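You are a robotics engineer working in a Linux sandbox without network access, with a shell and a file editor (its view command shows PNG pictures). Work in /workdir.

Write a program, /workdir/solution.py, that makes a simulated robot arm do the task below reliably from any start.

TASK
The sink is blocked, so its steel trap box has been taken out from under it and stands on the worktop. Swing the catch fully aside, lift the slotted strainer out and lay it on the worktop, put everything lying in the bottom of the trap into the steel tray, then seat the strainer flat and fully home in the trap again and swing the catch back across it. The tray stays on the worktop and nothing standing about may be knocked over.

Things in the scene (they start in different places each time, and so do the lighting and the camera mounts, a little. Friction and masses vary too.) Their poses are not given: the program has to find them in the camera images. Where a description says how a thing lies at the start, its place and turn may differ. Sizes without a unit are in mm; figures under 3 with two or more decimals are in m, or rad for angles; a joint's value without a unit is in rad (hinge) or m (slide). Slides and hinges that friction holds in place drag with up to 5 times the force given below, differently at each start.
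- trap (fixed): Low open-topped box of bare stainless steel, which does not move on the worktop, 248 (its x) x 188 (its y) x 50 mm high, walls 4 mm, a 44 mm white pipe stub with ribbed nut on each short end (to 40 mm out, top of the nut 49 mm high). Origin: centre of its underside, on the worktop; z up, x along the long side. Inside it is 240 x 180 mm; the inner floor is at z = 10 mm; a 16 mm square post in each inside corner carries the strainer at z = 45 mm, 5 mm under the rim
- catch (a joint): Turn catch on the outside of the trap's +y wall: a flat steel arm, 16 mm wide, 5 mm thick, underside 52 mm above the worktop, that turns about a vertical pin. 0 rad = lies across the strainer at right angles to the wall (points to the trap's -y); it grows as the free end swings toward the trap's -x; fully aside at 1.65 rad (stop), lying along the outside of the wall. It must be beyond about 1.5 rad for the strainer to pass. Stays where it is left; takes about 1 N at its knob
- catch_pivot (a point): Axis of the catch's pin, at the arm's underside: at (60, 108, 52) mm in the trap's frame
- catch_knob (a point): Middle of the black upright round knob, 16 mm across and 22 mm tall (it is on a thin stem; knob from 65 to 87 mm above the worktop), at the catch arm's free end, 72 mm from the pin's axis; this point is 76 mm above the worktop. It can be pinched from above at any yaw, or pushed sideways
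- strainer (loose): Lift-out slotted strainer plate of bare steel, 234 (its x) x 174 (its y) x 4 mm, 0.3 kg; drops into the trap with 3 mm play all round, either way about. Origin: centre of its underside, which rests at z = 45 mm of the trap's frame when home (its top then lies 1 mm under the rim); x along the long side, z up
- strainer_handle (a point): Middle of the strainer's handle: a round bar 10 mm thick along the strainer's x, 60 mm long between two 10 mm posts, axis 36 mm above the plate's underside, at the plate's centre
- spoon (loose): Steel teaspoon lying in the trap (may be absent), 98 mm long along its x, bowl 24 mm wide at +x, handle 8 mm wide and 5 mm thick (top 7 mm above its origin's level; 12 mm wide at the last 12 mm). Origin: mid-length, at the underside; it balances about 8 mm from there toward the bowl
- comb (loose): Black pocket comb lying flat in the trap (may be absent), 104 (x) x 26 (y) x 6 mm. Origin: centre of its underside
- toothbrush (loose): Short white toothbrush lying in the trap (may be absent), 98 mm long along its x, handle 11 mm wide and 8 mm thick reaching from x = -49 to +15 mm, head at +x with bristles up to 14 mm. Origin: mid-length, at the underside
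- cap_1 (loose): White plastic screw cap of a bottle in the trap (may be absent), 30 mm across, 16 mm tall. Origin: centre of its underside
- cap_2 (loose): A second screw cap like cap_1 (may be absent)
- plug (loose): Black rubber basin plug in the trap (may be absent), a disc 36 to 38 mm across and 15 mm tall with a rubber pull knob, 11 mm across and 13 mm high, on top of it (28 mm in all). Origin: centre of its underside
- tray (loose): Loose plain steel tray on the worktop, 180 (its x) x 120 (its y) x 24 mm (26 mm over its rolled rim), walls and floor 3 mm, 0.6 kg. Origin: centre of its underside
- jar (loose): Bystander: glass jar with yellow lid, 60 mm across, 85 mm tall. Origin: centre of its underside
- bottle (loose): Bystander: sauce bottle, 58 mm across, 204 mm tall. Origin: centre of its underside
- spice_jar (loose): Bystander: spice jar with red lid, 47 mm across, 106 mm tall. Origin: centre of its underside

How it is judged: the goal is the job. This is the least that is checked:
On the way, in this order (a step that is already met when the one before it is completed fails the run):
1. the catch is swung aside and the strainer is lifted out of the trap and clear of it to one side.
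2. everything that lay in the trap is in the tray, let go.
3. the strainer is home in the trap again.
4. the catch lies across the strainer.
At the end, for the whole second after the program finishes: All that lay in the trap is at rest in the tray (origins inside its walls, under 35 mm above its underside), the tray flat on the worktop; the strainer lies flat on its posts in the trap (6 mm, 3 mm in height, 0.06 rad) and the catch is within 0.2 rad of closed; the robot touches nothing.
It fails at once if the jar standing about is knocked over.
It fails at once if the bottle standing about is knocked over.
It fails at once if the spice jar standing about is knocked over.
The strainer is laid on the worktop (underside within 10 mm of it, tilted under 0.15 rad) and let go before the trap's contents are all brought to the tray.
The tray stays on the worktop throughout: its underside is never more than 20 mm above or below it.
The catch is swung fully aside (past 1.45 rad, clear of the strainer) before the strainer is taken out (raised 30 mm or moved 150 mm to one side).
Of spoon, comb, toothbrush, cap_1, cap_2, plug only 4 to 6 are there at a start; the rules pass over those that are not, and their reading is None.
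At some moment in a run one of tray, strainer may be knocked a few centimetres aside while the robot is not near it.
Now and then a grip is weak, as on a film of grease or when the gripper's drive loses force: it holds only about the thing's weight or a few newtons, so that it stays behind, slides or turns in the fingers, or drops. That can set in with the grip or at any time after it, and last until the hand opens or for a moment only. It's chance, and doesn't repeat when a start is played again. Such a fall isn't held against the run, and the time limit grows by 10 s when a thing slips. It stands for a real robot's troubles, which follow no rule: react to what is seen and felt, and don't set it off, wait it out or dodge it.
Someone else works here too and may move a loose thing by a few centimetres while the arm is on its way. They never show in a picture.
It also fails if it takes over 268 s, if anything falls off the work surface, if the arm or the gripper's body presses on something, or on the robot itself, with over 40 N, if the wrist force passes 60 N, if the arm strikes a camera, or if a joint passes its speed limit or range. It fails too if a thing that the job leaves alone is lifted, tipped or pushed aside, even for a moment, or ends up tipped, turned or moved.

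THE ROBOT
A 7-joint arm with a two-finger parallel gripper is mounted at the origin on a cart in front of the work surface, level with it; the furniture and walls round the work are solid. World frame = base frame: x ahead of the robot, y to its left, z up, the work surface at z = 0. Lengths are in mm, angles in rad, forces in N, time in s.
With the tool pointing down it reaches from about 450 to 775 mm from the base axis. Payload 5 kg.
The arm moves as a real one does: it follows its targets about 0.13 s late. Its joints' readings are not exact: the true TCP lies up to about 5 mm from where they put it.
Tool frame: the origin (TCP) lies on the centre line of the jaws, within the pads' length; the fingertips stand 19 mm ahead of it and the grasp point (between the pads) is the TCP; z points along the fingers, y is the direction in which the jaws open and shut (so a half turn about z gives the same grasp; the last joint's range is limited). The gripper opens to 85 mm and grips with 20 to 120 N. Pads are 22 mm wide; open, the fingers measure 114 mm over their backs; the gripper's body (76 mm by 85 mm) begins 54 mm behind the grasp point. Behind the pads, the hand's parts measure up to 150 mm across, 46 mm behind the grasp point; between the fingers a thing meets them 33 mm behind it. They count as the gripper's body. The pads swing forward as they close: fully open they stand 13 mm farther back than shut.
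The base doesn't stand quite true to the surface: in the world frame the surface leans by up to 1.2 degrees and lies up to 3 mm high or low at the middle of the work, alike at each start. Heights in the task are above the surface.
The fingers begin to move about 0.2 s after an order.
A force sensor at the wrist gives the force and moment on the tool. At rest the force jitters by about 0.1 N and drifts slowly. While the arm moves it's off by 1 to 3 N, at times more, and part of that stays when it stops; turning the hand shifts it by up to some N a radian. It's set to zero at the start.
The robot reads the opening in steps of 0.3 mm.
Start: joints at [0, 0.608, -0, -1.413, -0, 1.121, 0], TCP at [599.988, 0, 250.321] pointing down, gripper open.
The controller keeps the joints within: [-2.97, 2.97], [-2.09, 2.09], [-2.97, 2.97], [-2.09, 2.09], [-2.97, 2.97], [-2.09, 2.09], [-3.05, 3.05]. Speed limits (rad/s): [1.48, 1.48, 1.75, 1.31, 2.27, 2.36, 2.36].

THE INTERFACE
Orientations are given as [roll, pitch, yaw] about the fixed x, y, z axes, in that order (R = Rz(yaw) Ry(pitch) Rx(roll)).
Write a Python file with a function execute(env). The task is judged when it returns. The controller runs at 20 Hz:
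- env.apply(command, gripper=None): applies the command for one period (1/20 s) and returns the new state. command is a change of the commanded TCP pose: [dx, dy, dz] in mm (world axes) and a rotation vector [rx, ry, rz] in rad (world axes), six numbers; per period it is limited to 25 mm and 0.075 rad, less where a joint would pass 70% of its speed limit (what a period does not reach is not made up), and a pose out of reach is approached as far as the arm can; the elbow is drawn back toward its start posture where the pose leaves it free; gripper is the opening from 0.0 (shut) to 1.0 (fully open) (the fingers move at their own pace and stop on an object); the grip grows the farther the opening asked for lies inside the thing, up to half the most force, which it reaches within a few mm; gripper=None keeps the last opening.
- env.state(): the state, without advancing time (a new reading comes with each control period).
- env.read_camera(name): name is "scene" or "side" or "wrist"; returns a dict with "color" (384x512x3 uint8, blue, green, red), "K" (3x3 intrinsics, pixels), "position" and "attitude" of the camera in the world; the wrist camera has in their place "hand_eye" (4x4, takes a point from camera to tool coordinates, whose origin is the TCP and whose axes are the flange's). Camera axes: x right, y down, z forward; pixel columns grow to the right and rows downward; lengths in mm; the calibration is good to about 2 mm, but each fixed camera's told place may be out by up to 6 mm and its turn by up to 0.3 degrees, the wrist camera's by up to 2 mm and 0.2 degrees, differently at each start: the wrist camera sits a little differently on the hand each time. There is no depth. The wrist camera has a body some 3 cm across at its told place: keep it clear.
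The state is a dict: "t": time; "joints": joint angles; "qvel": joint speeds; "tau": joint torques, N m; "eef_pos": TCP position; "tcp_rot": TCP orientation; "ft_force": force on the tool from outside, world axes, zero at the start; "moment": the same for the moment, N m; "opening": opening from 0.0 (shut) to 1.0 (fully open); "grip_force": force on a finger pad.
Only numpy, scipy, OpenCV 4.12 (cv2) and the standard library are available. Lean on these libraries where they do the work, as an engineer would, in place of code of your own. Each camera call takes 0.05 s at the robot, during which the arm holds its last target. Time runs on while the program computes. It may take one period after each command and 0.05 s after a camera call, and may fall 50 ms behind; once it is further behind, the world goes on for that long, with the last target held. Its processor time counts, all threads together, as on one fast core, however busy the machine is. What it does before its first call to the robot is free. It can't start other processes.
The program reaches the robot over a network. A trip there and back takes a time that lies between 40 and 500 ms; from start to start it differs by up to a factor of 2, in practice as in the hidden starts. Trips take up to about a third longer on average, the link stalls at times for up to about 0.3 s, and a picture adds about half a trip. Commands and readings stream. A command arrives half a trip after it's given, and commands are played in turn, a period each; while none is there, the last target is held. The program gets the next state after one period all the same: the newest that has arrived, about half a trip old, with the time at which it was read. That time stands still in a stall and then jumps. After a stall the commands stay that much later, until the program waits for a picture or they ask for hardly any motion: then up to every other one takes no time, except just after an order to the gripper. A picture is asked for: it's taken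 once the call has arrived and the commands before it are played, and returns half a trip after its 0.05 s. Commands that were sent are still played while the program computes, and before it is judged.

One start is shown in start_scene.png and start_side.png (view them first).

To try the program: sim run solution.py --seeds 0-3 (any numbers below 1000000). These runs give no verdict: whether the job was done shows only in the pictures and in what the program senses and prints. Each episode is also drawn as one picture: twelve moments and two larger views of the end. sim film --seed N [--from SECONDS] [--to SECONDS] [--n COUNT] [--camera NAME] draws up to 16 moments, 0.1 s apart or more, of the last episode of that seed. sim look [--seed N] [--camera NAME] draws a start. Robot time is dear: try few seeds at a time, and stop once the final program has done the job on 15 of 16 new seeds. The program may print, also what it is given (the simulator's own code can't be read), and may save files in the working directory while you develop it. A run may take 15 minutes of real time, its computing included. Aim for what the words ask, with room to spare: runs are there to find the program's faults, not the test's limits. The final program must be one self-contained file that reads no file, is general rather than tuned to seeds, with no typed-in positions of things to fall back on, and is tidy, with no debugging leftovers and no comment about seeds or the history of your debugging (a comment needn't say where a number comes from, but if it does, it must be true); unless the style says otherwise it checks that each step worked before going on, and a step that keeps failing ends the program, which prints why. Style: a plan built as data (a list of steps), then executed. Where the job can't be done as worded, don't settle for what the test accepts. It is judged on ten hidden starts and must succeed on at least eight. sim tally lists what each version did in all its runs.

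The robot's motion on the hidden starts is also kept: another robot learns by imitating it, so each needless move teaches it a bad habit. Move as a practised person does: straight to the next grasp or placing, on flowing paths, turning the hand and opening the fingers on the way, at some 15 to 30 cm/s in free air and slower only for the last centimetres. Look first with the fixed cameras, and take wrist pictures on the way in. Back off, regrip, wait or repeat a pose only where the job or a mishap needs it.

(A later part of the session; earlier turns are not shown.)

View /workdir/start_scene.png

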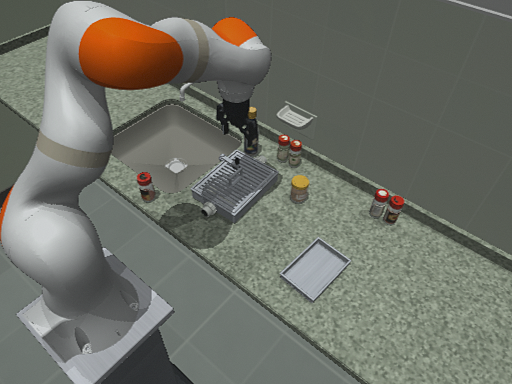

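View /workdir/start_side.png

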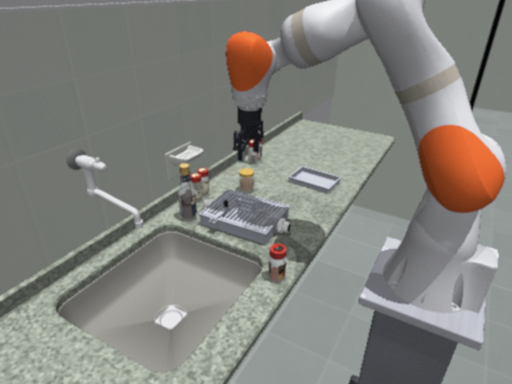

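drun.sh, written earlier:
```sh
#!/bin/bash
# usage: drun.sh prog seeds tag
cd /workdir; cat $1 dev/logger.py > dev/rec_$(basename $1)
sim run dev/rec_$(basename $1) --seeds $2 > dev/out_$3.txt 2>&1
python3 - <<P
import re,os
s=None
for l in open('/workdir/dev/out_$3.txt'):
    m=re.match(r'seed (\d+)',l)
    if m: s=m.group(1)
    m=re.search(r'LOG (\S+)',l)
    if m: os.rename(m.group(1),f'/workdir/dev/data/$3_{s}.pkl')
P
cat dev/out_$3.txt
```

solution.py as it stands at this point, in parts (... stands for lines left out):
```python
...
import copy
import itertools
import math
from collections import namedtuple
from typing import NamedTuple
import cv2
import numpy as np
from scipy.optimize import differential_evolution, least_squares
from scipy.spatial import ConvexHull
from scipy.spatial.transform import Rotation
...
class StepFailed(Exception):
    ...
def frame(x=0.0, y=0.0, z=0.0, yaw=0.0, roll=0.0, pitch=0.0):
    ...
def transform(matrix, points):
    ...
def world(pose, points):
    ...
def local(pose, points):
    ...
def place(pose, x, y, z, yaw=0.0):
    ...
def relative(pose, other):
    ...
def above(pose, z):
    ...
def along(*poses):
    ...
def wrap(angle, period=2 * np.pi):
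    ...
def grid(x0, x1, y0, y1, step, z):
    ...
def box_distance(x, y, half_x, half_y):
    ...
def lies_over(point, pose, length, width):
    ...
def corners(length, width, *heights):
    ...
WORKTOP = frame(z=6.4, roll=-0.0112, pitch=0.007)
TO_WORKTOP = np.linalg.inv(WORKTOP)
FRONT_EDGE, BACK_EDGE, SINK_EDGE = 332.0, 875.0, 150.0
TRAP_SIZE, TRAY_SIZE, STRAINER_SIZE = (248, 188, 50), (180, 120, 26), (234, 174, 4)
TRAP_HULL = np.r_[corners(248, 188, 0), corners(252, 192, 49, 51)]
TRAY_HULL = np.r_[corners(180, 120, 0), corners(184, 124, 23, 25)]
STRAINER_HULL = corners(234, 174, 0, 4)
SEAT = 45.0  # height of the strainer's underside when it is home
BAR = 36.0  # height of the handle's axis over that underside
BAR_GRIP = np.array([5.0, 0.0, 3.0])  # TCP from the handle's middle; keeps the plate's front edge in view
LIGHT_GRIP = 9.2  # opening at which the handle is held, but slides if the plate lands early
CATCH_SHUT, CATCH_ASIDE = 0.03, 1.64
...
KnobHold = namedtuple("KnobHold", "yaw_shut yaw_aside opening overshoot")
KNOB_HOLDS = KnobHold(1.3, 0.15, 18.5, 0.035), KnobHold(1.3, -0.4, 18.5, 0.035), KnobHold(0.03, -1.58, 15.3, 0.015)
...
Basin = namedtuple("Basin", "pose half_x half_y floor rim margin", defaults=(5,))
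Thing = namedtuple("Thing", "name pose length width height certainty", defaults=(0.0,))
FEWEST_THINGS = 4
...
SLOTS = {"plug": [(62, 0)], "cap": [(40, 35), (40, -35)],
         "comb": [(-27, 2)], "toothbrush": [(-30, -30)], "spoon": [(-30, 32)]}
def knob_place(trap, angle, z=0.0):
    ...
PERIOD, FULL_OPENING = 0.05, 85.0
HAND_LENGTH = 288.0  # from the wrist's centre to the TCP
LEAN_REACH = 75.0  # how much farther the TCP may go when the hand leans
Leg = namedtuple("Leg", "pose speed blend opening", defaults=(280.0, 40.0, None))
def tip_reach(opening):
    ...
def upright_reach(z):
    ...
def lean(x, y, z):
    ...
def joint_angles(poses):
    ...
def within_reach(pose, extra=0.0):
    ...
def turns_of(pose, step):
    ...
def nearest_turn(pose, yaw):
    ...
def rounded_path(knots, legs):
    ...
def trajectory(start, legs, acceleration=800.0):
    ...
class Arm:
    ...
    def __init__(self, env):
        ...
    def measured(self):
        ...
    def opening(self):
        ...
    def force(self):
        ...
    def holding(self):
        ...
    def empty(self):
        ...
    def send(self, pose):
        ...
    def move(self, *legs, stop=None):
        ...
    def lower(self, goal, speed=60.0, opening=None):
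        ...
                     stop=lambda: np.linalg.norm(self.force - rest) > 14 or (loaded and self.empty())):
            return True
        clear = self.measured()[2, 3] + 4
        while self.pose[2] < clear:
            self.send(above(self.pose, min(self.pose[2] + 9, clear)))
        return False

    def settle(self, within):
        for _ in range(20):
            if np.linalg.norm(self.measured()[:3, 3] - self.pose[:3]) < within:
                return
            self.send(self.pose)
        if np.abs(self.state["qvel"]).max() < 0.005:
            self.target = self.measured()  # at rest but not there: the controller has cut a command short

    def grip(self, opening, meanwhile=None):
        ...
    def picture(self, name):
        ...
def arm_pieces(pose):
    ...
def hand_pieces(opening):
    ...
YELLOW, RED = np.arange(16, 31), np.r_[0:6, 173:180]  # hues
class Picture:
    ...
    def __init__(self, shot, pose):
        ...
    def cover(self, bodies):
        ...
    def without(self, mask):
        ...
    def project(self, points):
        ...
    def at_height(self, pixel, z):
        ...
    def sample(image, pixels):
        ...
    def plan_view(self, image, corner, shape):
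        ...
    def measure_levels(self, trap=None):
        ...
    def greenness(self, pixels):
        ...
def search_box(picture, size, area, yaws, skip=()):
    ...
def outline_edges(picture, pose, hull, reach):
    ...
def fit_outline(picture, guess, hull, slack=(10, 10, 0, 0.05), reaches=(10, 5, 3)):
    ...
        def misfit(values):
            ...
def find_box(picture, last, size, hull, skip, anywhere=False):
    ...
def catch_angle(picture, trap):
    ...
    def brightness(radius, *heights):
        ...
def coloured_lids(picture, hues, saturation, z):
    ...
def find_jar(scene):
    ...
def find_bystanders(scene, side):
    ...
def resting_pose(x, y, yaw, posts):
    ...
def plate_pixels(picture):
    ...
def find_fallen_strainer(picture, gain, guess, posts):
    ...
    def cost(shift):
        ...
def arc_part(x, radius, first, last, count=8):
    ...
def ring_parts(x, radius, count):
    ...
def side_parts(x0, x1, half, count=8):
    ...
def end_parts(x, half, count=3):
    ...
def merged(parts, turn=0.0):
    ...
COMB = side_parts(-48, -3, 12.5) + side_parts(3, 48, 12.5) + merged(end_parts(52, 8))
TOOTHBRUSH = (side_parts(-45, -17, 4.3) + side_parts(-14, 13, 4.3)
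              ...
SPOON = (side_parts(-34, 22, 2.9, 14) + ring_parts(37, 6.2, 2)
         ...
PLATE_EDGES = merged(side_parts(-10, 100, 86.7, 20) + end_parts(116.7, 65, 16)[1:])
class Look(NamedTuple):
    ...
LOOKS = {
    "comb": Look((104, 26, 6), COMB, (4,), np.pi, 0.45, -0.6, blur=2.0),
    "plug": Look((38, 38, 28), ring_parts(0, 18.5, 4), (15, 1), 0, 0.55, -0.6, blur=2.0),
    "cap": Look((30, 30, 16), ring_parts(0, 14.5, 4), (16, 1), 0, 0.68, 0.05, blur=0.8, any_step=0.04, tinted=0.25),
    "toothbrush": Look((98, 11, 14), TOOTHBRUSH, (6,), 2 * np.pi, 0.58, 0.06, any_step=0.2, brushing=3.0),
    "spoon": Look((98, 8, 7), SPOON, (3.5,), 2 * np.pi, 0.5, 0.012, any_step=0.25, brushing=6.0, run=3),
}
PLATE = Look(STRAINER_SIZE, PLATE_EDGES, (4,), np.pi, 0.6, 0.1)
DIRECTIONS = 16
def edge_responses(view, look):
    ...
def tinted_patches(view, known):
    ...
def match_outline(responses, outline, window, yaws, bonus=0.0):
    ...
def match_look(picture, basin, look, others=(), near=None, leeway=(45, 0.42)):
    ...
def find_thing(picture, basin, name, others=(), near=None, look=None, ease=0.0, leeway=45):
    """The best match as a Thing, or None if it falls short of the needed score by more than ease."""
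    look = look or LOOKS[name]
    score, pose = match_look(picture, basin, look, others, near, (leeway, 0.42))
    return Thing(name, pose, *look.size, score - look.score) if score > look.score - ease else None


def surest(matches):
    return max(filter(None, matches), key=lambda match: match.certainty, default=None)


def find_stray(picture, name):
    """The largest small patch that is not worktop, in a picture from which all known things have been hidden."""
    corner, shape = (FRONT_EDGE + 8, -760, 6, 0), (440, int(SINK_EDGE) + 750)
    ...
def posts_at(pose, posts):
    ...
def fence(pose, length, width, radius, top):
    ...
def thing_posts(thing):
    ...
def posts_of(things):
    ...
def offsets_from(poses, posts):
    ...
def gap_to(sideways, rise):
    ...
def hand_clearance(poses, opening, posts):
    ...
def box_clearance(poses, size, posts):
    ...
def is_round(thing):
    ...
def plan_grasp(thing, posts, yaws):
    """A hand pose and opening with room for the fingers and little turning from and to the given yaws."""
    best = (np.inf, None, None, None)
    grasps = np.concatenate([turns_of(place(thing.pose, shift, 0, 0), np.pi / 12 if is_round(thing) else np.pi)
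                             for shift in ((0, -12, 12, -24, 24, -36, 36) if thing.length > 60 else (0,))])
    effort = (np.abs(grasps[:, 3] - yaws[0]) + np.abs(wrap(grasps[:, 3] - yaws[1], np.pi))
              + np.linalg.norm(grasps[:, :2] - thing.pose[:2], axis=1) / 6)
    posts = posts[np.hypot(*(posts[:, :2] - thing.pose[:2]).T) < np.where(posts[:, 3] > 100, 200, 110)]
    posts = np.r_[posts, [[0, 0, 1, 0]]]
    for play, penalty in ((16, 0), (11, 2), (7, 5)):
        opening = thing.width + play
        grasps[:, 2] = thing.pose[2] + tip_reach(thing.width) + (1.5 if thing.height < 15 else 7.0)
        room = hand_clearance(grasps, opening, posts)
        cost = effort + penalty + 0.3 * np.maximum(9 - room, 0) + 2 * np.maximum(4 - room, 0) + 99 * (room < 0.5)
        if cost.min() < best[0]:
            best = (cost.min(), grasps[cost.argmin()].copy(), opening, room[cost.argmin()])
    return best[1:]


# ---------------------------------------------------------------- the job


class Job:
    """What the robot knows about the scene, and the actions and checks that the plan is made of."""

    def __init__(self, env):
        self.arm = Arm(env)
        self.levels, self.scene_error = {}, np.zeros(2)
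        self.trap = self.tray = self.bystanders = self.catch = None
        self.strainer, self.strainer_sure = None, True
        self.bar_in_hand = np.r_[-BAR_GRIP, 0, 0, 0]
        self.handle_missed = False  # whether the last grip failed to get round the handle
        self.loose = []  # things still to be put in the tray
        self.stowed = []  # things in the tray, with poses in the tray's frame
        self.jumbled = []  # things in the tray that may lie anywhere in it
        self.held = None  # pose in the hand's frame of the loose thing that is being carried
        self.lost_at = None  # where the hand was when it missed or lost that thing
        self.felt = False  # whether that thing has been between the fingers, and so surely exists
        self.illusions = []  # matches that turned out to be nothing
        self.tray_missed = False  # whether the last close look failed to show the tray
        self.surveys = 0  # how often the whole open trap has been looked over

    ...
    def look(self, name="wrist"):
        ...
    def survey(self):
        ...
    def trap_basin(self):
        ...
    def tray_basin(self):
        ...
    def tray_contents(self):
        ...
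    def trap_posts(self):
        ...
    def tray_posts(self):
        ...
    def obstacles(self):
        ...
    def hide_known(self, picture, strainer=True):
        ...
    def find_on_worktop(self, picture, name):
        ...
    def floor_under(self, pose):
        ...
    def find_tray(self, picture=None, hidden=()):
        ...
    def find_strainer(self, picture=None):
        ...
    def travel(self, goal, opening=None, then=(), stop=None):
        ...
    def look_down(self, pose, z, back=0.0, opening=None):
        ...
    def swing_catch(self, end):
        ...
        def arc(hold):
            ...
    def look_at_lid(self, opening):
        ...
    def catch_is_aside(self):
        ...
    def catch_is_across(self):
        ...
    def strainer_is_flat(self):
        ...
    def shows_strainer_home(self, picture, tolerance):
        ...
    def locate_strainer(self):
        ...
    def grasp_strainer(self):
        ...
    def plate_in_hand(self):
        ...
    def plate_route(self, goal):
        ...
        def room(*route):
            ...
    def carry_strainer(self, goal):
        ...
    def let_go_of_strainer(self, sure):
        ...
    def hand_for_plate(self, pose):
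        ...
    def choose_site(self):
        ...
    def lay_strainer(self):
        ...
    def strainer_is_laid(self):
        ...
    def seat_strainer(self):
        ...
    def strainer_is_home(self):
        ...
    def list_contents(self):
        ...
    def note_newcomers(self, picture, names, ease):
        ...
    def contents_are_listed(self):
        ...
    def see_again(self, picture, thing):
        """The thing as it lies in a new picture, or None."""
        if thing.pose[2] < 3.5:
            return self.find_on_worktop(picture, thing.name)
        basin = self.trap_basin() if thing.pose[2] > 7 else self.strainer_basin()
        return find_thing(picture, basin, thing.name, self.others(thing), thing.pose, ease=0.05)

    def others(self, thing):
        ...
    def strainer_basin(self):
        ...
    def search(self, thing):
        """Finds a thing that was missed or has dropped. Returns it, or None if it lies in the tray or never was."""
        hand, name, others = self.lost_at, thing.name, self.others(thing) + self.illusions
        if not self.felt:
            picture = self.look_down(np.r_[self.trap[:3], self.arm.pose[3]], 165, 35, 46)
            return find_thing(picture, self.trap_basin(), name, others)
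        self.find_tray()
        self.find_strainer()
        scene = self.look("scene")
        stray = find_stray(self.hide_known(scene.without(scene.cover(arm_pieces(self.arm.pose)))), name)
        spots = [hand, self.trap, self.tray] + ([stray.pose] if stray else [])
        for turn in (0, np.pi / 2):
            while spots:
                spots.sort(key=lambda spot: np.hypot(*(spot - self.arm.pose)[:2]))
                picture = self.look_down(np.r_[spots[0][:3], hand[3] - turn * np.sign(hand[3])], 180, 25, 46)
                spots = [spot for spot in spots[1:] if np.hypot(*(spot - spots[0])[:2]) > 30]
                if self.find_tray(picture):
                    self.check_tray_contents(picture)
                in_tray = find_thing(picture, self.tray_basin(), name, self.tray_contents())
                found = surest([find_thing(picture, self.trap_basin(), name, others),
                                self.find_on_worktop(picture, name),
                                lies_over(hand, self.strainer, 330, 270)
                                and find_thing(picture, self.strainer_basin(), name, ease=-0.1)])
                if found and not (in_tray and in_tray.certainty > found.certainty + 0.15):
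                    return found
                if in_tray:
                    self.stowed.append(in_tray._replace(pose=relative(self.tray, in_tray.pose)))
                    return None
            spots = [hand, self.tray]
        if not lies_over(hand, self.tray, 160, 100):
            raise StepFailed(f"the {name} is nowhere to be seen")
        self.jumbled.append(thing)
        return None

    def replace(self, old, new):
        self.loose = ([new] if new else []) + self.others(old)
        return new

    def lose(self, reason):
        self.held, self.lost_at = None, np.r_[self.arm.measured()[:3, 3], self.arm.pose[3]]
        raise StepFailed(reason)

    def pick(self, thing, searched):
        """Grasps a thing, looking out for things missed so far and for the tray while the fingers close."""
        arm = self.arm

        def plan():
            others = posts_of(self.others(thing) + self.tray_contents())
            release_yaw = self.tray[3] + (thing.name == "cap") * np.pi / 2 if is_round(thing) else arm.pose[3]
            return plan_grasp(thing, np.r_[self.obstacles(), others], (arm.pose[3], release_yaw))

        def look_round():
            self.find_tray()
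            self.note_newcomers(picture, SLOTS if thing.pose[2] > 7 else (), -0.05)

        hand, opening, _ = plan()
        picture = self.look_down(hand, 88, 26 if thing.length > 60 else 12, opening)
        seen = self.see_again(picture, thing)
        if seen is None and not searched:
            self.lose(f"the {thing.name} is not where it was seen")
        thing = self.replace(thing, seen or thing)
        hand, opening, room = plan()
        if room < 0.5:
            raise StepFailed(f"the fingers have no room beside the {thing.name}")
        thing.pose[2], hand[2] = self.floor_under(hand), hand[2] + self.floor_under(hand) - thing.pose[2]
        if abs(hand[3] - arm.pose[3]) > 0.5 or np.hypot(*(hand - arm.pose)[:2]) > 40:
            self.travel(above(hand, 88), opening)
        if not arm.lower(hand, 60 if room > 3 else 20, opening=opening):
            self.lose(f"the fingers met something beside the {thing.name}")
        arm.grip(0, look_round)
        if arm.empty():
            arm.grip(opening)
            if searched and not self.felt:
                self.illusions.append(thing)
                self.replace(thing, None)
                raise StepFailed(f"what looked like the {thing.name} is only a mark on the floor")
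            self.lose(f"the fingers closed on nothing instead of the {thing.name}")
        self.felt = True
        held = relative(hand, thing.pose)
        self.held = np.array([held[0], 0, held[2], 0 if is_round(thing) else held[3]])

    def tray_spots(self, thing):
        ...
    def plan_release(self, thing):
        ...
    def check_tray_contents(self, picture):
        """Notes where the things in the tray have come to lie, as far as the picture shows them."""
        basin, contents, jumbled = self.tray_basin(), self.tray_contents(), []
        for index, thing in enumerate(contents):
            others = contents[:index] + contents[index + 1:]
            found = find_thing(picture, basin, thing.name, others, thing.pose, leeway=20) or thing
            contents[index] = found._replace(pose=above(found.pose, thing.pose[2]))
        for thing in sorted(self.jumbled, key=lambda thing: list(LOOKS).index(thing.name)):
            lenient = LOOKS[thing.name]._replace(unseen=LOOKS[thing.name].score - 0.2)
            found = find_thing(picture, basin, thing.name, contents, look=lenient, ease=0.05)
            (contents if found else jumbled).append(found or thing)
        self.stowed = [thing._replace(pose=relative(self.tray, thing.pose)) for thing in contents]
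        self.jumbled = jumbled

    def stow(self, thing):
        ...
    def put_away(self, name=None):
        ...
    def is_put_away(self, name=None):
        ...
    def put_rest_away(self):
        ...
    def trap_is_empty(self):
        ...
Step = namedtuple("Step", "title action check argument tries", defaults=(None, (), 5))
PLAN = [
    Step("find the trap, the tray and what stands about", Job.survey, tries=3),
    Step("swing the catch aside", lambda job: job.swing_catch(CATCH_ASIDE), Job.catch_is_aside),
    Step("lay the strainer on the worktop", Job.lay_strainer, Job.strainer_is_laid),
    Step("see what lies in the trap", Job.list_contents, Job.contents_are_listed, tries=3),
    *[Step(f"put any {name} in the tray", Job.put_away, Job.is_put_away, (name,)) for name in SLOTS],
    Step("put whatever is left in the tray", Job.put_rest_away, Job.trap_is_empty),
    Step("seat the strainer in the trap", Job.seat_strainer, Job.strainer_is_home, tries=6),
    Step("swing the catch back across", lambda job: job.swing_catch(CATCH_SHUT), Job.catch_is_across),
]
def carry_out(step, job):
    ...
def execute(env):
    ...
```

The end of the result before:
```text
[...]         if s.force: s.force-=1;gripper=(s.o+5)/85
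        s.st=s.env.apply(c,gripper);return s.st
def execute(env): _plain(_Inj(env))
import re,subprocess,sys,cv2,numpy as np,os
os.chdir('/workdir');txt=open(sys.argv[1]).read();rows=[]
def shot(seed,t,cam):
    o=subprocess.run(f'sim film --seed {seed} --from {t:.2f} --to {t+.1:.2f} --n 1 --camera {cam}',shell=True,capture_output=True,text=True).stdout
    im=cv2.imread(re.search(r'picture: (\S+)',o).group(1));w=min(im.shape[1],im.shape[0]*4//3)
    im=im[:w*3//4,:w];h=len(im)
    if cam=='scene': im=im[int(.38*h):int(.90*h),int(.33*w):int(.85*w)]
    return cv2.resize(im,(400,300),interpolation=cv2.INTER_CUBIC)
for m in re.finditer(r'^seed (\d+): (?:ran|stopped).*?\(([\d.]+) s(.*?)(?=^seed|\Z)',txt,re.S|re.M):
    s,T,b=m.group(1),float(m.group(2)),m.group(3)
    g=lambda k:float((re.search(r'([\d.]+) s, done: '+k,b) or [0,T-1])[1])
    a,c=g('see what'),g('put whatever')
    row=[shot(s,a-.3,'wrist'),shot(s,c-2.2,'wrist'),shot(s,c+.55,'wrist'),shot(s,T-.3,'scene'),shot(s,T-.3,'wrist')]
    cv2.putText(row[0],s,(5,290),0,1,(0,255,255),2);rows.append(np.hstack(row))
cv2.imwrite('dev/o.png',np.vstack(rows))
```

```bash
cd /workdir; cat dev/out_*.txt dev/v*.txt dev/w*.txt 2>/dev/null | grep -oE "the (comb|cap|plug|toothbrush|spoon) (stayed behind|slipped from)" | sort | uniq -c; cat dev/out_*.txt dev/v*.txt dev/w*.txt | grep -c "^seed"; ls dev/data | tr '\n' ' '; cat dev/lib.py | head -40
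cat > dev/grips.py <<'E'
import pickle,glob,numpy as np,sys
sys.path.insert(0,'/workdir'); import solution as S
rows=[]
for f in sorted(glob.glob('dev/data/*_*.pkl')):
    try: d=pickle.load(open(f,'rb')); st=d['steps']
    except Exception: continue
    i=0
    while i<len(st):
        c,g,s=st[i]
        if g==0 and s['grip_force']>45 and 21.5<s['opening']*85<25:
            p=S.transform(S.TO_WORKTOP,s['eef_pos']); j=i
            while j<len(st)-1 and st[j][1]==0 and st[j][2]['opening']*85>15: j+=1
            o=[round(x[2]['opening']*85,1) for x in st[i:j+1:max(1,(j-i)//8)]]
            if p[2]<40: print(f[9:], round(s['t'],1), 'z',round(p[2],1),'LOST' if st[j][1]==0 else '    ',j-i,o)
            i=j+1
            while i<len(st) and st[i][1]==0: i+=1
        i+=1
E
python3 dev/grips.py
```

```text
      4 the cap slipped from
      7 the cap stayed behind
      3 the comb slipped from
      2 the comb stayed behind
      2 the plug slipped from
      1 the plug stayed behind
      2 the spoon slipped from
      1 the spoon stayed behind
      3 the toothbrush slipped from
      3 the toothbrush stayed behind
140
a_22.pkl a_7.pkl b_0.pkl b_1.pkl b_2.pkl b_4.pkl b_5.pkl b_6.pkl b_7.pkl c_3.pkl d_0.pkl d_3.pkl d_6.pkl d_7.pkl ds.pkl e_0.pkl e_6.pkl e_7.pkl ex1_9.pkl ex2_3.pkl ex3_1.pkl ex3_11.pkl ex3_14.pkl ex3_19.pkl ex3_22.pkl ex3_7.pkl f_1.pkl g_2.pkl h_8.pkl i_9.pkl j_11.pkl k_13.pkl k_14.pkl k_16.pkl k_23.pkl l_10.pkl l_12.pkl l_14.pkl l_23.pkl m_14.pkl m_15.pkl m_17.pkl m_18.pkl n_19.pkl o_20.pkl p_21.pkl q_22.pkl r_104.pkl r_21.pkl start_0.pkl start_1.pkl start_10.pkl start_11.pkl start_12.pkl start_13.pkl start_14.pkl start_15.pkl start_16.pkl start_17.pkl start_18.pkl start_19.pkl start_2.pkl start_20.pkl start_21.pkl start_22.pkl start_23.pkl start_3.pkl start_4.pkl start_5.pkl start_6.pkl start_7.pkl start_8.pkl start_9.pkl import pickle,numpy as np,cv2,sys,time,glob
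from mont import mont
np.set_printoptions(precision=2,suppress=True,linewidth=200)
def load(tag): return pickle.load(open(f'/workdir/dev/data/{tag}.pkl','rb'))
def pic(S,rec):
    n,shot,st=rec[:3]
    class E:
        def state(s): return st
        def read_camera(s,n): return shot
    a=S.Arm(E()); p=a.picture(n); p.hand=a.pose; p.opening=a.opening; p.t=st['t']; return p
gam=lambda im:(255*(im/255.)**.6).astype('u1')
a_22.pkl 29.5 z 30.4      68 [23.6, 23.6, 23.6, 23.6, 23.6, 23.6, 23.6, 23.6, 23.6]
b_0.pkl 39.6 z 30.5      55 [23.4, 23.4, 23.4, 23.4, 23.4, 23.4, 23.4, 23.4, 23.4, 23.4]
b_1.pkl 32.1 z 30.5      62 [23.4, 23.4, 23.4, 23.4, 23.4, 23.4, 23.4, 23.4, 23.4]
b_2.pkl 29.0 z 30.4      59 [23.6, 23.4, 23.4, 23.4, 23.4, 23.4, 23.4, 23.4, 23.4]
b_4.pkl 29.4 z 30.4      57 [23.6, 23.4, 23.4, 23.4, 23.4, 23.4, 23.4, 23.4, 23.4]
b_5.pkl 38.9 z 30.4      70 [23.6, 23.4, 23.4, 23.4, 23.4, 23.4, 23.4, 23.4, 23.4]
b_6.pkl 25.0 z 30.5      59 [23.6, 23.4, 23.4, 23.4, 23.4, 23.4, 23.4, 23.4, 23.4]
e_0.pkl 34.2 z 30.3      57 [23.6, 23.4, 23.4, 23.4, 23.4, 23.4, 23.4, 23.4, 23.4]
e_6.pkl 36.9 z 30.5      59 [23.6, 23.6, 23.6, 23.6, 23.6, 23.6, 23.6, 23.6, 23.6]
e_7.pkl 43.1 z 30.5      79 [23.6, 23.6, 23.6, 23.6, 23.6, 23.6, 23.6, 23.6, 23.6]
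f_1.pkl 50.6 z 30.3      84 [23.6, 23.4, 23.4, 23.4, 23.4, 23.4, 23.4, 23.4, 23.4]
h_8.pkl 49.6 z 30.5      11 [23.6, 23.6, 23.6, 23.6, 23.4, 23.4, 23.4, 23.4, 23.4, 23.4, 23.4, 23.4]
h_8.pkl 57.1 z 30.5      51 [23.4, 23.4, 23.4, 23.4, 23.4, 23.4, 23.4, 23.4, 23.4]
i_9.pkl 50.7 z 30.3      19 [23.6, 23.6, 23.4, 23.4, 23.4, 23.4, 23.4, 23.4, 23.4, 23.4]
i_9.pkl 56.0 z 20.4      52 [23.4, 23.4, 23.4, 23.4, 23.4, 23.4, 23.4, 23.4, 23.4]
k_13.pkl 22.2 z 30.4      56 [23.6, 23.4, 23.4, 23.4, 23.4, 23.4, 23.4, 23.4, 23.4]
k_23.pkl 37.8 z 30.4      49 [23.4, 23.4, 23.4, 23.4, 23.4, 23.4, 23.4, 23.4, 23.4]
l_10.pkl 35.4 z 30.4      54 [23.6, 23.4, 23.4, 23.4, 23.4, 23.4, 23.4, 23.4, 23.4, 23.4]
l_12.pkl 34.9 z 30.4      51 [23.6, 23.4, 23.4, 23.4, 23.4, 23.4, 23.4, 23.4, 23.4]
l_23.pkl 35.5 z 30.4      49 [23.4, 23.4, 23.4, 23.4, 23.4, 23.4, 23.4, 23.4, 23.4]
m_15.pkl 29.0 z 30.3      54 [23.6, 23.4, 23.4, 23.4, 23.4, 23.4, 23.4, 23.4, 23.4, 23.4]
m_17.pkl 33.4 z 30.4      52 [23.4, 23.4, 23.4, 23.4, 23.4, 23.4, 23.4, 23.4, 23.4]
o_20.pkl 50.9 z 30.4      18 [23.6, 23.6, 23.4, 23.4, 23.4, 23.4, 23.4, 23.4, 23.4, 23.4]
o_20.pkl 56.0 z 20.4      46 [23.4, 23.4, 23.4, 23.4, 23.4, 23.4, 23.4, 23.4, 23.4, 23.4]
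p_21.pkl 35.7 z 30.5      99 [23.6, 23.6, 23.4, 23.4, 23.4, 23.4, 23.4, 23.4, 23.4]
q_22.pkl 30.4 z 30.5      67 [23.6, 23.6, 23.6, 23.6, 23.6, 23.6, 23.6, 23.6, 23.6]
r_104.pkl 37.3 z 30.4      68 [23.6, 23.4, 23.4, 23.4, 23.4, 23.4, 23.4, 23.4, 23.4]
r_21.pkl 30.6 z 30.5      61 [23.6, 23.6, 23.6, 23.6, 23.6, 23.6, 23.6, 23.6, 23.6]
```

```bash
cd /workdir; cp solution.py dev/solution_v27.py; cat dev/out_ex1.txt | head -30; cat dev/ex1.py | tail -40; cat > dev/stiff.py <<'E'
import pickle,numpy as np,sys
sys.path.insert(0,'/workdir'); import solution as S
np.set_printoptions(precision=2,suppress=True,linewidth=200)
for tag in ('ex1_9','ex2_3'):
    st=pickle.load(open(f'dev/data/{tag}.pkl','rb'))['steps']
    F=np.array([s[2]['ft_force'] for s in st]); cmd=np.array(st[0][2]['eef_pos'])+np.cumsum([s[0][:3] for s in st],0)
    z=np.array([s[2]['eef_pos'][2] for s in st])
    idx=[i for i in range(1,len(st)-1) if F[i,2]>6 and F[i,2]==F[max(i-15,0):i+15,2].max()][:2]
    for i in idx:
        print(tag,i)
        for k in range(i-14,i+6): print('  ',round(st[k][2]['t'],2),round(cmd[k,2],2),round(z[k],2),F[k])
E
python3 dev/stiff.py
```

```text
seed 9: ran (51.24 s)
  peaks (forces smoothed over 0.04 s; joint_speed as a share of its limit): {'wrist_N': 49.37, 'joint_speed': 0.52}; upsets: ['tray was moved 22 mm at 24.3 s', 'strainer knocked at 35.2 s']
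  printed:
    err [-0.01404718 -0.00960177  0.01914112]
    470 -200 cmd 23.4 pos [ 470.07 -200.07   24.19] F [-10.8   4.   48.4]
    470 -200 cmd 23.9 pos [ 470.   -200.04   24.33] F [-6.4  1.9 26.9]
    err [-0.02012948 -0.00716331  0.01470953]
    730 -260 cmd 22.2 pos [ 730.06 -260.07   23.26] F [-9.8  3.4 25.4]
    730 -260 cmd 22.7 pos [ 730.   -260.04   23.36] F [-6.6  2.3 16.4]
    err [-0.02135982  0.00633032  0.03458352]
    420 -620 cmd 28.5 pos [ 420.02 -620.11   29.38] F [-5.2  7.  21.9]
    420 -620 cmd 29.0 pos [ 419.99 -620.05   29.48] F [-3.1  4.3 12.2]
    err [-0.11980283  0.04531713  0.7470744 ]
    690 -330 cmd 23.1 pos [ 690.05 -330.07   24.17] F [-9.1  5.2 26.7]
    690 -330 cmd 23.6 pos [ 690.   -330.04   24.27] F [-6.   3.7 17.2]
    err [-0.02485661 -0.00622414  0.0212572 ]
    480 90 cmd 31.2 pos [480.12  89.86  31.71] F [-6.9 -3.2 32.9]
    480 90 cmd 31.7 pos [480.04  89.89  31.97] F [-3.8 -2.4 18.9]
    LOG /workdir/dev/data/r_2148.pkl
seed 9 drawn, picture: /workdir/pics/film_25_9.png
1 run
import numpy as np
from scipy.spatial.transform import Rotation as Ro
def execute(env):
    s=env.state(); cur=np.r_[s['eef_pos'],0.]
    def step(q,g=None):
        nonlocal cur,s
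        d=q-cur; s=env.apply([d[0],d[1],d[2],0,0,d[3]],g); cur=np.array(q,float)
    def go(q,v=170,g=None):
        q=np.array(q,float);a=cur.copy();n=int(max(np.linalg.norm((q-a)[:3])/v,abs((q-a)[3])/0.9)*20*1.5)+3
        for t in np.linspace(0,1,n+1)[1:]: step(a+(q-a)*(3*t*t-2*t**3),g)
    def wait(n,g=None):
        for i in range(n): step(cur,g)
    for g in (1,.7,.5,.3,.15,0):
        wait(16,g); env.read_camera('wrist')
    for (x,y) in ((470,-200),(730,-260),(420,-620),(690,-330),(480,90)):
        go([cur[0],cur[1],130,0]); go([x,y,130,0]); go([x,y,36,0]); wait(8)
        print('err',s['eef_pos']-cur[:3]); env.read_camera('wrist')
        f0=s['ft_force'].copy()
        while (s['ft_force']-f0)[2]<3 and cur[2]>5: step(cur-[0,0,.3,0])
        wait(8); print(x,y,'cmd',cur[2].round(2),'pos',s['eef_pos'].round(2),'F',(s['ft_force']-f0).round(1))
        step(cur+[0,0,.5,0]);wait(8); print(x,y,'cmd',cur[2].round(2),'pos',s['eef_pos'].round(2),'F',(s['ft_force']-f0).round(1))
    go([cur[0],cur[1],200,0])
ex1_9 242
   12.43 24.9 25.95 [-0.24 -0.27  0.02]
   12.47 24.6 25.66 [-0.33  0.11 -0.  ]
   12.53 24.3 25.36 [-0.24 -0.52 -0.25]
   12.57 24.0 25.06 [ 0.23 -0.22 -0.06]
   12.62 23.7 24.76 [ 0.04  0.09 -0.28]
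   12.68 23.4 24.46 [-0.95 -0.34  6.07]
   12.72 23.4 24.34 [-4.81  1.42 23.58]
   12.77 23.4 24.27 [-7.06  2.27 34.28]
   12.82 23.4 24.23 [-9.49  3.37 43.31]
   12.88 23.4 24.21 [-10.18   3.61  46.02]
   12.93 23.4 24.2 [-10.51   3.7   47.14]
   12.97 23.4 24.2 [-10.8    3.89  47.5 ]
   13.03 23.4 24.19 [-10.82   3.79  47.95]
   13.07 23.4 24.19 [-10.77   3.89  47.95]
   13.12 23.9 24.19 [-10.72   3.87  48.21]
   13.18 23.9 24.2 [-10.73   3.67  47.47]
   13.22 23.9 24.26 [-9.28  3.03 38.01]
   13.28 23.9 24.3 [-7.66  2.54 31.01]
   13.32 23.9 24.31 [-6.89  2.2  28.41]
   13.38 23.9 24.33 [-6.61  1.83 27.19]
ex1_9 403
   20.62 23.7 24.76 [-0.19 -0.19 -0.23]
   20.67 23.4 24.46 [ 0.12 -0.28  0.08]
   20.72 23.1 24.15 [ 0.16 -0.2   0.01]
   20.77 22.8 23.86 [ 0.12 -0.53 -0.22]
   20.82 22.5 23.56 [-0.12 -0.28  0.57]
   20.86 22.2 23.44 [-2.7   0.68  8.45]
   20.86 22.2 23.44 [-2.7   0.68  8.45]
   20.86 22.2 23.44 [-2.7   0.68  8.45]
   21.02 22.2 23.28 [-8.7   2.68 23.1 ]
   21.07 22.2 23.26 [-9.47  2.88 24.19]
   21.12 22.2 23.26 [-9.88  2.98 24.61]
   21.17 22.2 23.26 [-9.96  3.13 24.82]
   21.22 22.2 23.26 [-9.99  2.93 25.01]
   21.27 22.2 23.26 [-10.07   3.06  25.02]
   21.32 22.7 23.26 [-10.07   3.13  25.15]
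   21.37 22.7 23.26 [-10.05   3.05  24.72]
   21.42 22.7 23.31 [-8.88  2.65 20.46]
   21.47 22.7 23.34 [-7.89  2.45 17.97]
   21.52 22.7 23.34 [-7.13  2.14 16.83]
   21.57 22.7 23.36 [-6.97  1.96 16.29]
ex2_3 273
   14.12 50.61 51.14 [-0.41  0.41 -3.36]
   14.18 50.41 50.95 [-0.13  0.12 -3.3 ]
   14.22 50.21 50.75 [-0.01  0.03 -3.09]
   14.28 50.01 50.62 [-1.02  1.25  1.57]
   14.32 50.01 50.58 [-1.26  1.51  4.45]
   14.38 50.01 50.54 [-1.58  2.13  7.65]
   14.43 50.01 50.51 [-1.54  2.23  9.13]
   14.47 50.01 50.51 [-1.75  2.14  9.71]
   14.53 50.01 50.51 [-1.73  2.49  9.76]
   14.57 50.01 50.5 [-1.97  2.48 10.09]
   14.62 50.01 50.51 [-2.    2.47 10.13]
   14.68 50.01 50.51 [-2.2   2.42 10.19]
   14.72 50.01 50.5 [-2.12  2.51 10.15]
   14.78 50.01 50.51 [-2.02  2.52 10.2 ]
   14.82 50.01 50.51 [-2.09  2.64 10.29]
   14.88 50.01 50.33 [-0.14 -0.1  -0.49]
   14.93 50.01 50.09 [-0.41 -0.03 -0.57]
   14.97 50.01 50.03 [-0.41  0.05 -0.41]
   15.03 50.01 50.03 [-0.43  0.02 -0.61]
   15.07 50.92 50.02 [-0.3  -0.25 -0.57]
ex2_3 538
   28.57 24.25 24.61 [ 0.13 -0.64 -0.61]
   28.62 24.15 24.51 [ 0.07 -0.61 -0.67]
   28.67 24.05 24.41 [ 0.04 -0.73 -0.52]
   28.72 23.95 24.31 [ 0.   -0.54 -0.62]
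   28.77 23.85 24.21 [ 0.11 -0.58 -0.38]
   28.82 23.75 24.11 [ 0.   -0.31 -0.53]
   28.87 23.65 24.0 [ 0.06 -0.37 -0.65]
   28.92 23.55 23.91 [ 0.   -0.67 -0.79]
   28.97 23.45 23.81 [ 0.16 -0.69 -0.67]
   29.02 23.35 23.71 [ 0.25 -0.52 -0.47]
   29.07 23.25 23.61 [ 0.21 -0.7  -0.36]
   29.12 23.15 23.51 [ 0.06 -0.47  1.17]
   29.17 23.05 23.48 [-1.14  0.    5.29]
   29.22 24.05 23.45 [-2.06  0.27  8.73]
   29.27 27.03 23.43 [-2.84  0.43 11.12]
   29.32 32.01 23.56 [-0.49 -0.28 -0.71]
   29.37 38.97 24.43 [ 0.07 -0.59 -1.35]
   29.42 47.93 26.78 [ 0.51 -0.52 -1.28]
   29.47 58.88 30.87 [-0.22 -0.2  -2.47]
   29.52 71.81 36.84 [-0.46 -1.12 -2.42]
```

```bash
cd /workdir; cat > dev/patch3.py <<'E'
s=open('/workdir/dev/solution_v27.py').read()
def rep(a,b):
    global s
    assert s.count(a)==1,(s.count(a),a)
    s=s.replace(a,b)
rep('''    def settle(self, within):
''','''    def drag(self, goal):
        """Feels its way down on to a thing and slides it to the goal under light pressure; False if none is there."""
        self.settle(0.3)
        rest, touched = self.force, False
        while self.pose[2] > goal[2] - 3.5 and np.linalg.norm(self.force - rest) < 35:
            press, way = (self.force - rest)[2], goal[:2] - self.pose[:2]
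            touched = touched or press > 3
            if np.hypot(*way) < 0.1:
                break
            step = np.r_[way * min(1.5 / np.hypot(*way), 1), 0.003 * (press - 8)] if touched else [0, 0, -0.07]
            self.send(self.pose + np.r_[step, 0])
        self.settle(1.5)
        self.move(Leg(above(self.pose, self.pose[2] + 15), 120))
        return touched

    def settle(self, within):
''')
rep('''def surest(matches):
''','''def half_hidden(name):
    """A thing's look where part of it is likely to be out of sight."""
    return LOOKS[name]._replace(unseen=LOOKS[name].score - 0.2)


def surest(matches):
''')
rep('''            lenient = LOOKS[thing.name]._replace(unseen=LOOKS[thing.name].score - 0.2)
            found = find_thing(picture, basin, thing.name, contents, look=lenient, ease=0.05)
''','''            found = find_thing(picture, basin, thing.name, contents, look=half_hidden(thing.name), ease=0.05)
''')
rep('''    return best[1:]

''','''    return best[1:]


def plan_drag(thing, posts, yaw):
    """Hand poses between which the shut fingertips slide a hemmed-in thing the shortest way into the open."""
    posts = posts[np.hypot(*(posts[:, :2] - thing.pose[:2]).T) < 250]
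    top = thing.height if is_round(thing) else min(thing.height, 8)
    starts = np.array([place(turn, offset, 0, 0) for offset in (0, -4, 4, -8, 8)
                       for shift in ((0,) if is_round(thing) else (0, -15))
                       for turn in turns_of(place(thing.pose, shift, 0, top + tip_reach(0)), np.pi / 8)])
    room = hand_clearance(starts, 0, posts)
    best = np.argmin(np.abs(starts[:, 3] - yaw) + np.hypot(*(starts[:, :2] - thing.pose[:2]).T) / 5
                     + 2 * np.maximum(4 - room, 0))
    for distance, angle in itertools.product((15, 25, 35, 50, 70), thing.pose[3] + np.arange(1, 13) * np.pi / 6):
        shifts = along(np.zeros(4), distance * np.array([np.cos(angle), np.sin(angle), 0, 0]))
        gaps = box_clearance(thing.pose + shifts, (thing.length, thing.width, 0), posts)
        if (room[best] > 0.5 and gaps.min() > min(gaps[0] - 1, 3) and gaps[-1] > 5
                and hand_clearance(starts[best] + shifts, 0, posts).min() > min(room[best] - 0.5, 3)
                and plan_grasp(thing._replace(pose=thing.pose + shifts[-1]), posts, (yaw, yaw))[2] > 7):
            return starts[best], starts[best] + shifts[-1]
    raise StepFailed(f"the fingers have no room beside the {thing.name}")

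''')
rep('''        self.illusions = []''','''        self.scattered = False  # whether a slip may have flung things against the trap's walls
        self.illusions = []''')
rep('''        basin = self.trap_basin() if thing.pose[2] > 7 else self.strainer_basin()
        return find_thing(picture, basin, thing.name, self.others(thing), thing.pose, ease=0.05)
''','''        if thing.pose[2] < 7:
            return find_thing(picture, self.strainer_basin(), thing.name, self.others(thing), thing.pose, ease=0.05)
        return self.find_in_trap(picture, thing.name, self.others(thing), thing.pose, ease=0.05)

    def find_in_trap(self, picture, name, others, near=None, ease=0.0):
        """A thing in the open or, once things have been scattered, also one that lies against a wall."""
        basin = self.trap_basin()
        return (find_thing(picture, basin, name, others, near, ease=ease) or self.scattered
                and find_thing(picture, basin._replace(margin=5), name, others, near, half_hidden(name), ease) or None)

    def check_neighbours(self, picture, thing, found):
        """Notes where the things have got to that a flung thing may have struck."""
        for other in self.others(thing):
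            if np.hypot(*(other.pose - found.pose)[:2]) < 90:
                moved = self.find_in_trap(picture, other.name, [found], other.pose, ease=0.05)
                self.loose = [moved if moved and each is other else each for each in self.loose]
''')
rep('''            return find_thing(picture, self.trap_basin(), name, others)
        self.find_tray()
''','''            return self.find_in_trap(picture, name, others)
        self.scattered = True
        self.find_tray()
''')
rep('''surest([find_thing(picture, self.trap_basin(), name, others),''','''surest([self.find_in_trap(picture, name, self.illusions),''')
rep('''found.certainty + 0.15):
''','''found.certainty + 0.15):
                    self.check_neighbours(picture, thing, found)
''')
rep('''    def pick(self, thing, searched):
''','''    def miss(self, thing, searched):
        """The fingers met nothing where a thing was seen."""
        if searched and not self.felt:
            self.illusions.append(thing)
            self.replace(thing, None)
            raise StepFailed(f"what looked like the {thing.name} is only a mark on the floor")
        self.lose(f"the fingers met nothing instead of the {thing.name}")

    def posts_round(self, thing):
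        return np.r_[self.obstacles(), posts_of(self.others(thing) + self.tray_contents())]

    def drag_clear(self, thing, searched):
        """Slides a thing away from the wall or the neighbour that leaves the fingers no room."""
        start, end = plan_drag(thing, self.posts_round(thing), self.arm.pose[3])
        self.travel(above(start, 88), 0)
        self.arm.grip(0)
        if not self.arm.lower(start + [0, 0, 2, 0], 20):
            self.lose(f"the fingers met something over the {thing.name}")
        if not self.arm.drag(end):
            self.miss(thing, searched)
        self.felt = True
        return self.replace(thing, thing._replace(pose=thing.pose + end - start))

    def pick(self, thing, searched, drags=2):
''')
rep('''            others = posts_of(self.others(thing) + self.tray_contents())
''','')
rep('plan_grasp(thing, np.r_[self.obstacles(), others], (arm','plan_grasp(thing, self.posts_round(thing), (arm')
rep('''        if room < 0.5:
            raise StepFailed(f"the fingers have no room beside the {thing.name}")
''','''        if room < 0.5 and drags:
            return self.pick(self.drag_clear(thing, searched), False, drags - 1)
        if room < 0.5:
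            raise StepFailed(f"the {thing.name} will not slide into the open")
''')
rep('''            if searched and not self.felt:
                self.illusions.append(thing)
                self.replace(thing, None)
                raise StepFailed(f"what looked like the {thing.name} is only a mark on the floor")
            self.lose(f"the fingers closed on nothing instead of the {thing.name}")
''','''            self.miss(thing, searched)
''')
open('/workdir/solution.py','w').write(s)
E
python3 dev/patch3.py && cat > dev/t_wall.py <<'E'

# ---- development test: push the long things to the walls behind the program's back ----
def _mess(job):
    arm=job.arm
    longs=[t for t in job.loose if t.length>60]
    print([(t.name,relative(job.trap,t.pose).round(2)) for t in job.loose])
    longs.sort(key=lambda t: relative(job.trap,t.pose)[0])
    for t,side in ((longs[0],-1),(longs[-1],1)):
        t=job.see_again(job.look_down(nearest_turn(t.pose,arm.pose[3]),88,26,40),t) or t
        r=relative(job.trap,t.pose)
        z=10+min(t.height,8)+tip_reach(0)
        off=max(14-t.width/2,0)
        start=place(job.trap,r[0]-side*off,r[1],z,0); end=place(job.trap,side*(120-max(t.width/2,6.5)-off-1),r[1],z,0)
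        job.travel(above(start,88),0); arm.grip(0); arm.lower(start+[0,0,2,0],20)
        print('drag',t.name,arm.state['t'],arm.drag(end),arm.state['t'],arm.pose[2]-15-z)
    job.loose=longs; job.jumbled=[]
    job.scattered=True
    for yaw in (np.pi/2,0): job.look_down(place(job.trap,0,0,0,yaw),180,25,46)
    job.felt=True
PLAN=PLAN[:4]+[Step("mess",_mess,tries=1)]+PLAN[6:9]
E
(cat solution.py dev/t_wall.py) > dev/tw.py; dev/drun.sh dev/tw.py 211 s
```

```text
seed 211: ran (74.02 s, 0.59 s of it while the program computed)
  peaks (forces smoothed over 0.04 s; joint_speed as a share of its limit): {'wrist_N': 36.48, 'joint_speed': 0.56}; upsets: ['tray was moved 22 mm at 8.8 s', 'strainer knocked at 24.4 s']
  printed:
    0.3 s, done: find the trap, the tray and what stands about
    6.1 s, done: swing the catch aside
    12.1 s, done: lay the strainer on the worktop
    15.4 s, done: see what lies in the trap
    [('cap', array([-3., 52., 10.,  0.])), ('comb', array([ 75.  , -27.  ,  10.  ,   1.68])), ('cap', array([-70.,  50.,  10.,   0.])), ('toothbrush', array([-70.  , -32.  ,  10.  ,   1.41])), ('spoon', array([  1.  , -31.  ,  10.  ,   1.61]))]
    drag toothbrush 19.1667 True 22.7083 -0.0637843402021474
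    LOG /workdir/dev/data/r_7685.pkl
    drag comb 27.0417 True 30.0917 0.29939219853260823
    33.7 s, done: mess
    48.5 s, done: put any comb in the tray
    51.0 s, put any toothbrush in the tray: the fingers have no room beside the toothbrush
    51.8 s, put any toothbrush in the tray: the fingers have no room beside the toothbrush
    65.4 s, done: put any toothbrush in the tray
    72.7 s, done: put any spoon in the tray
    LOG /workdir/dev/data/r_7685.pkl
seed 211 drawn, picture: /workdir/pics/film_98_211.png
1 run
```

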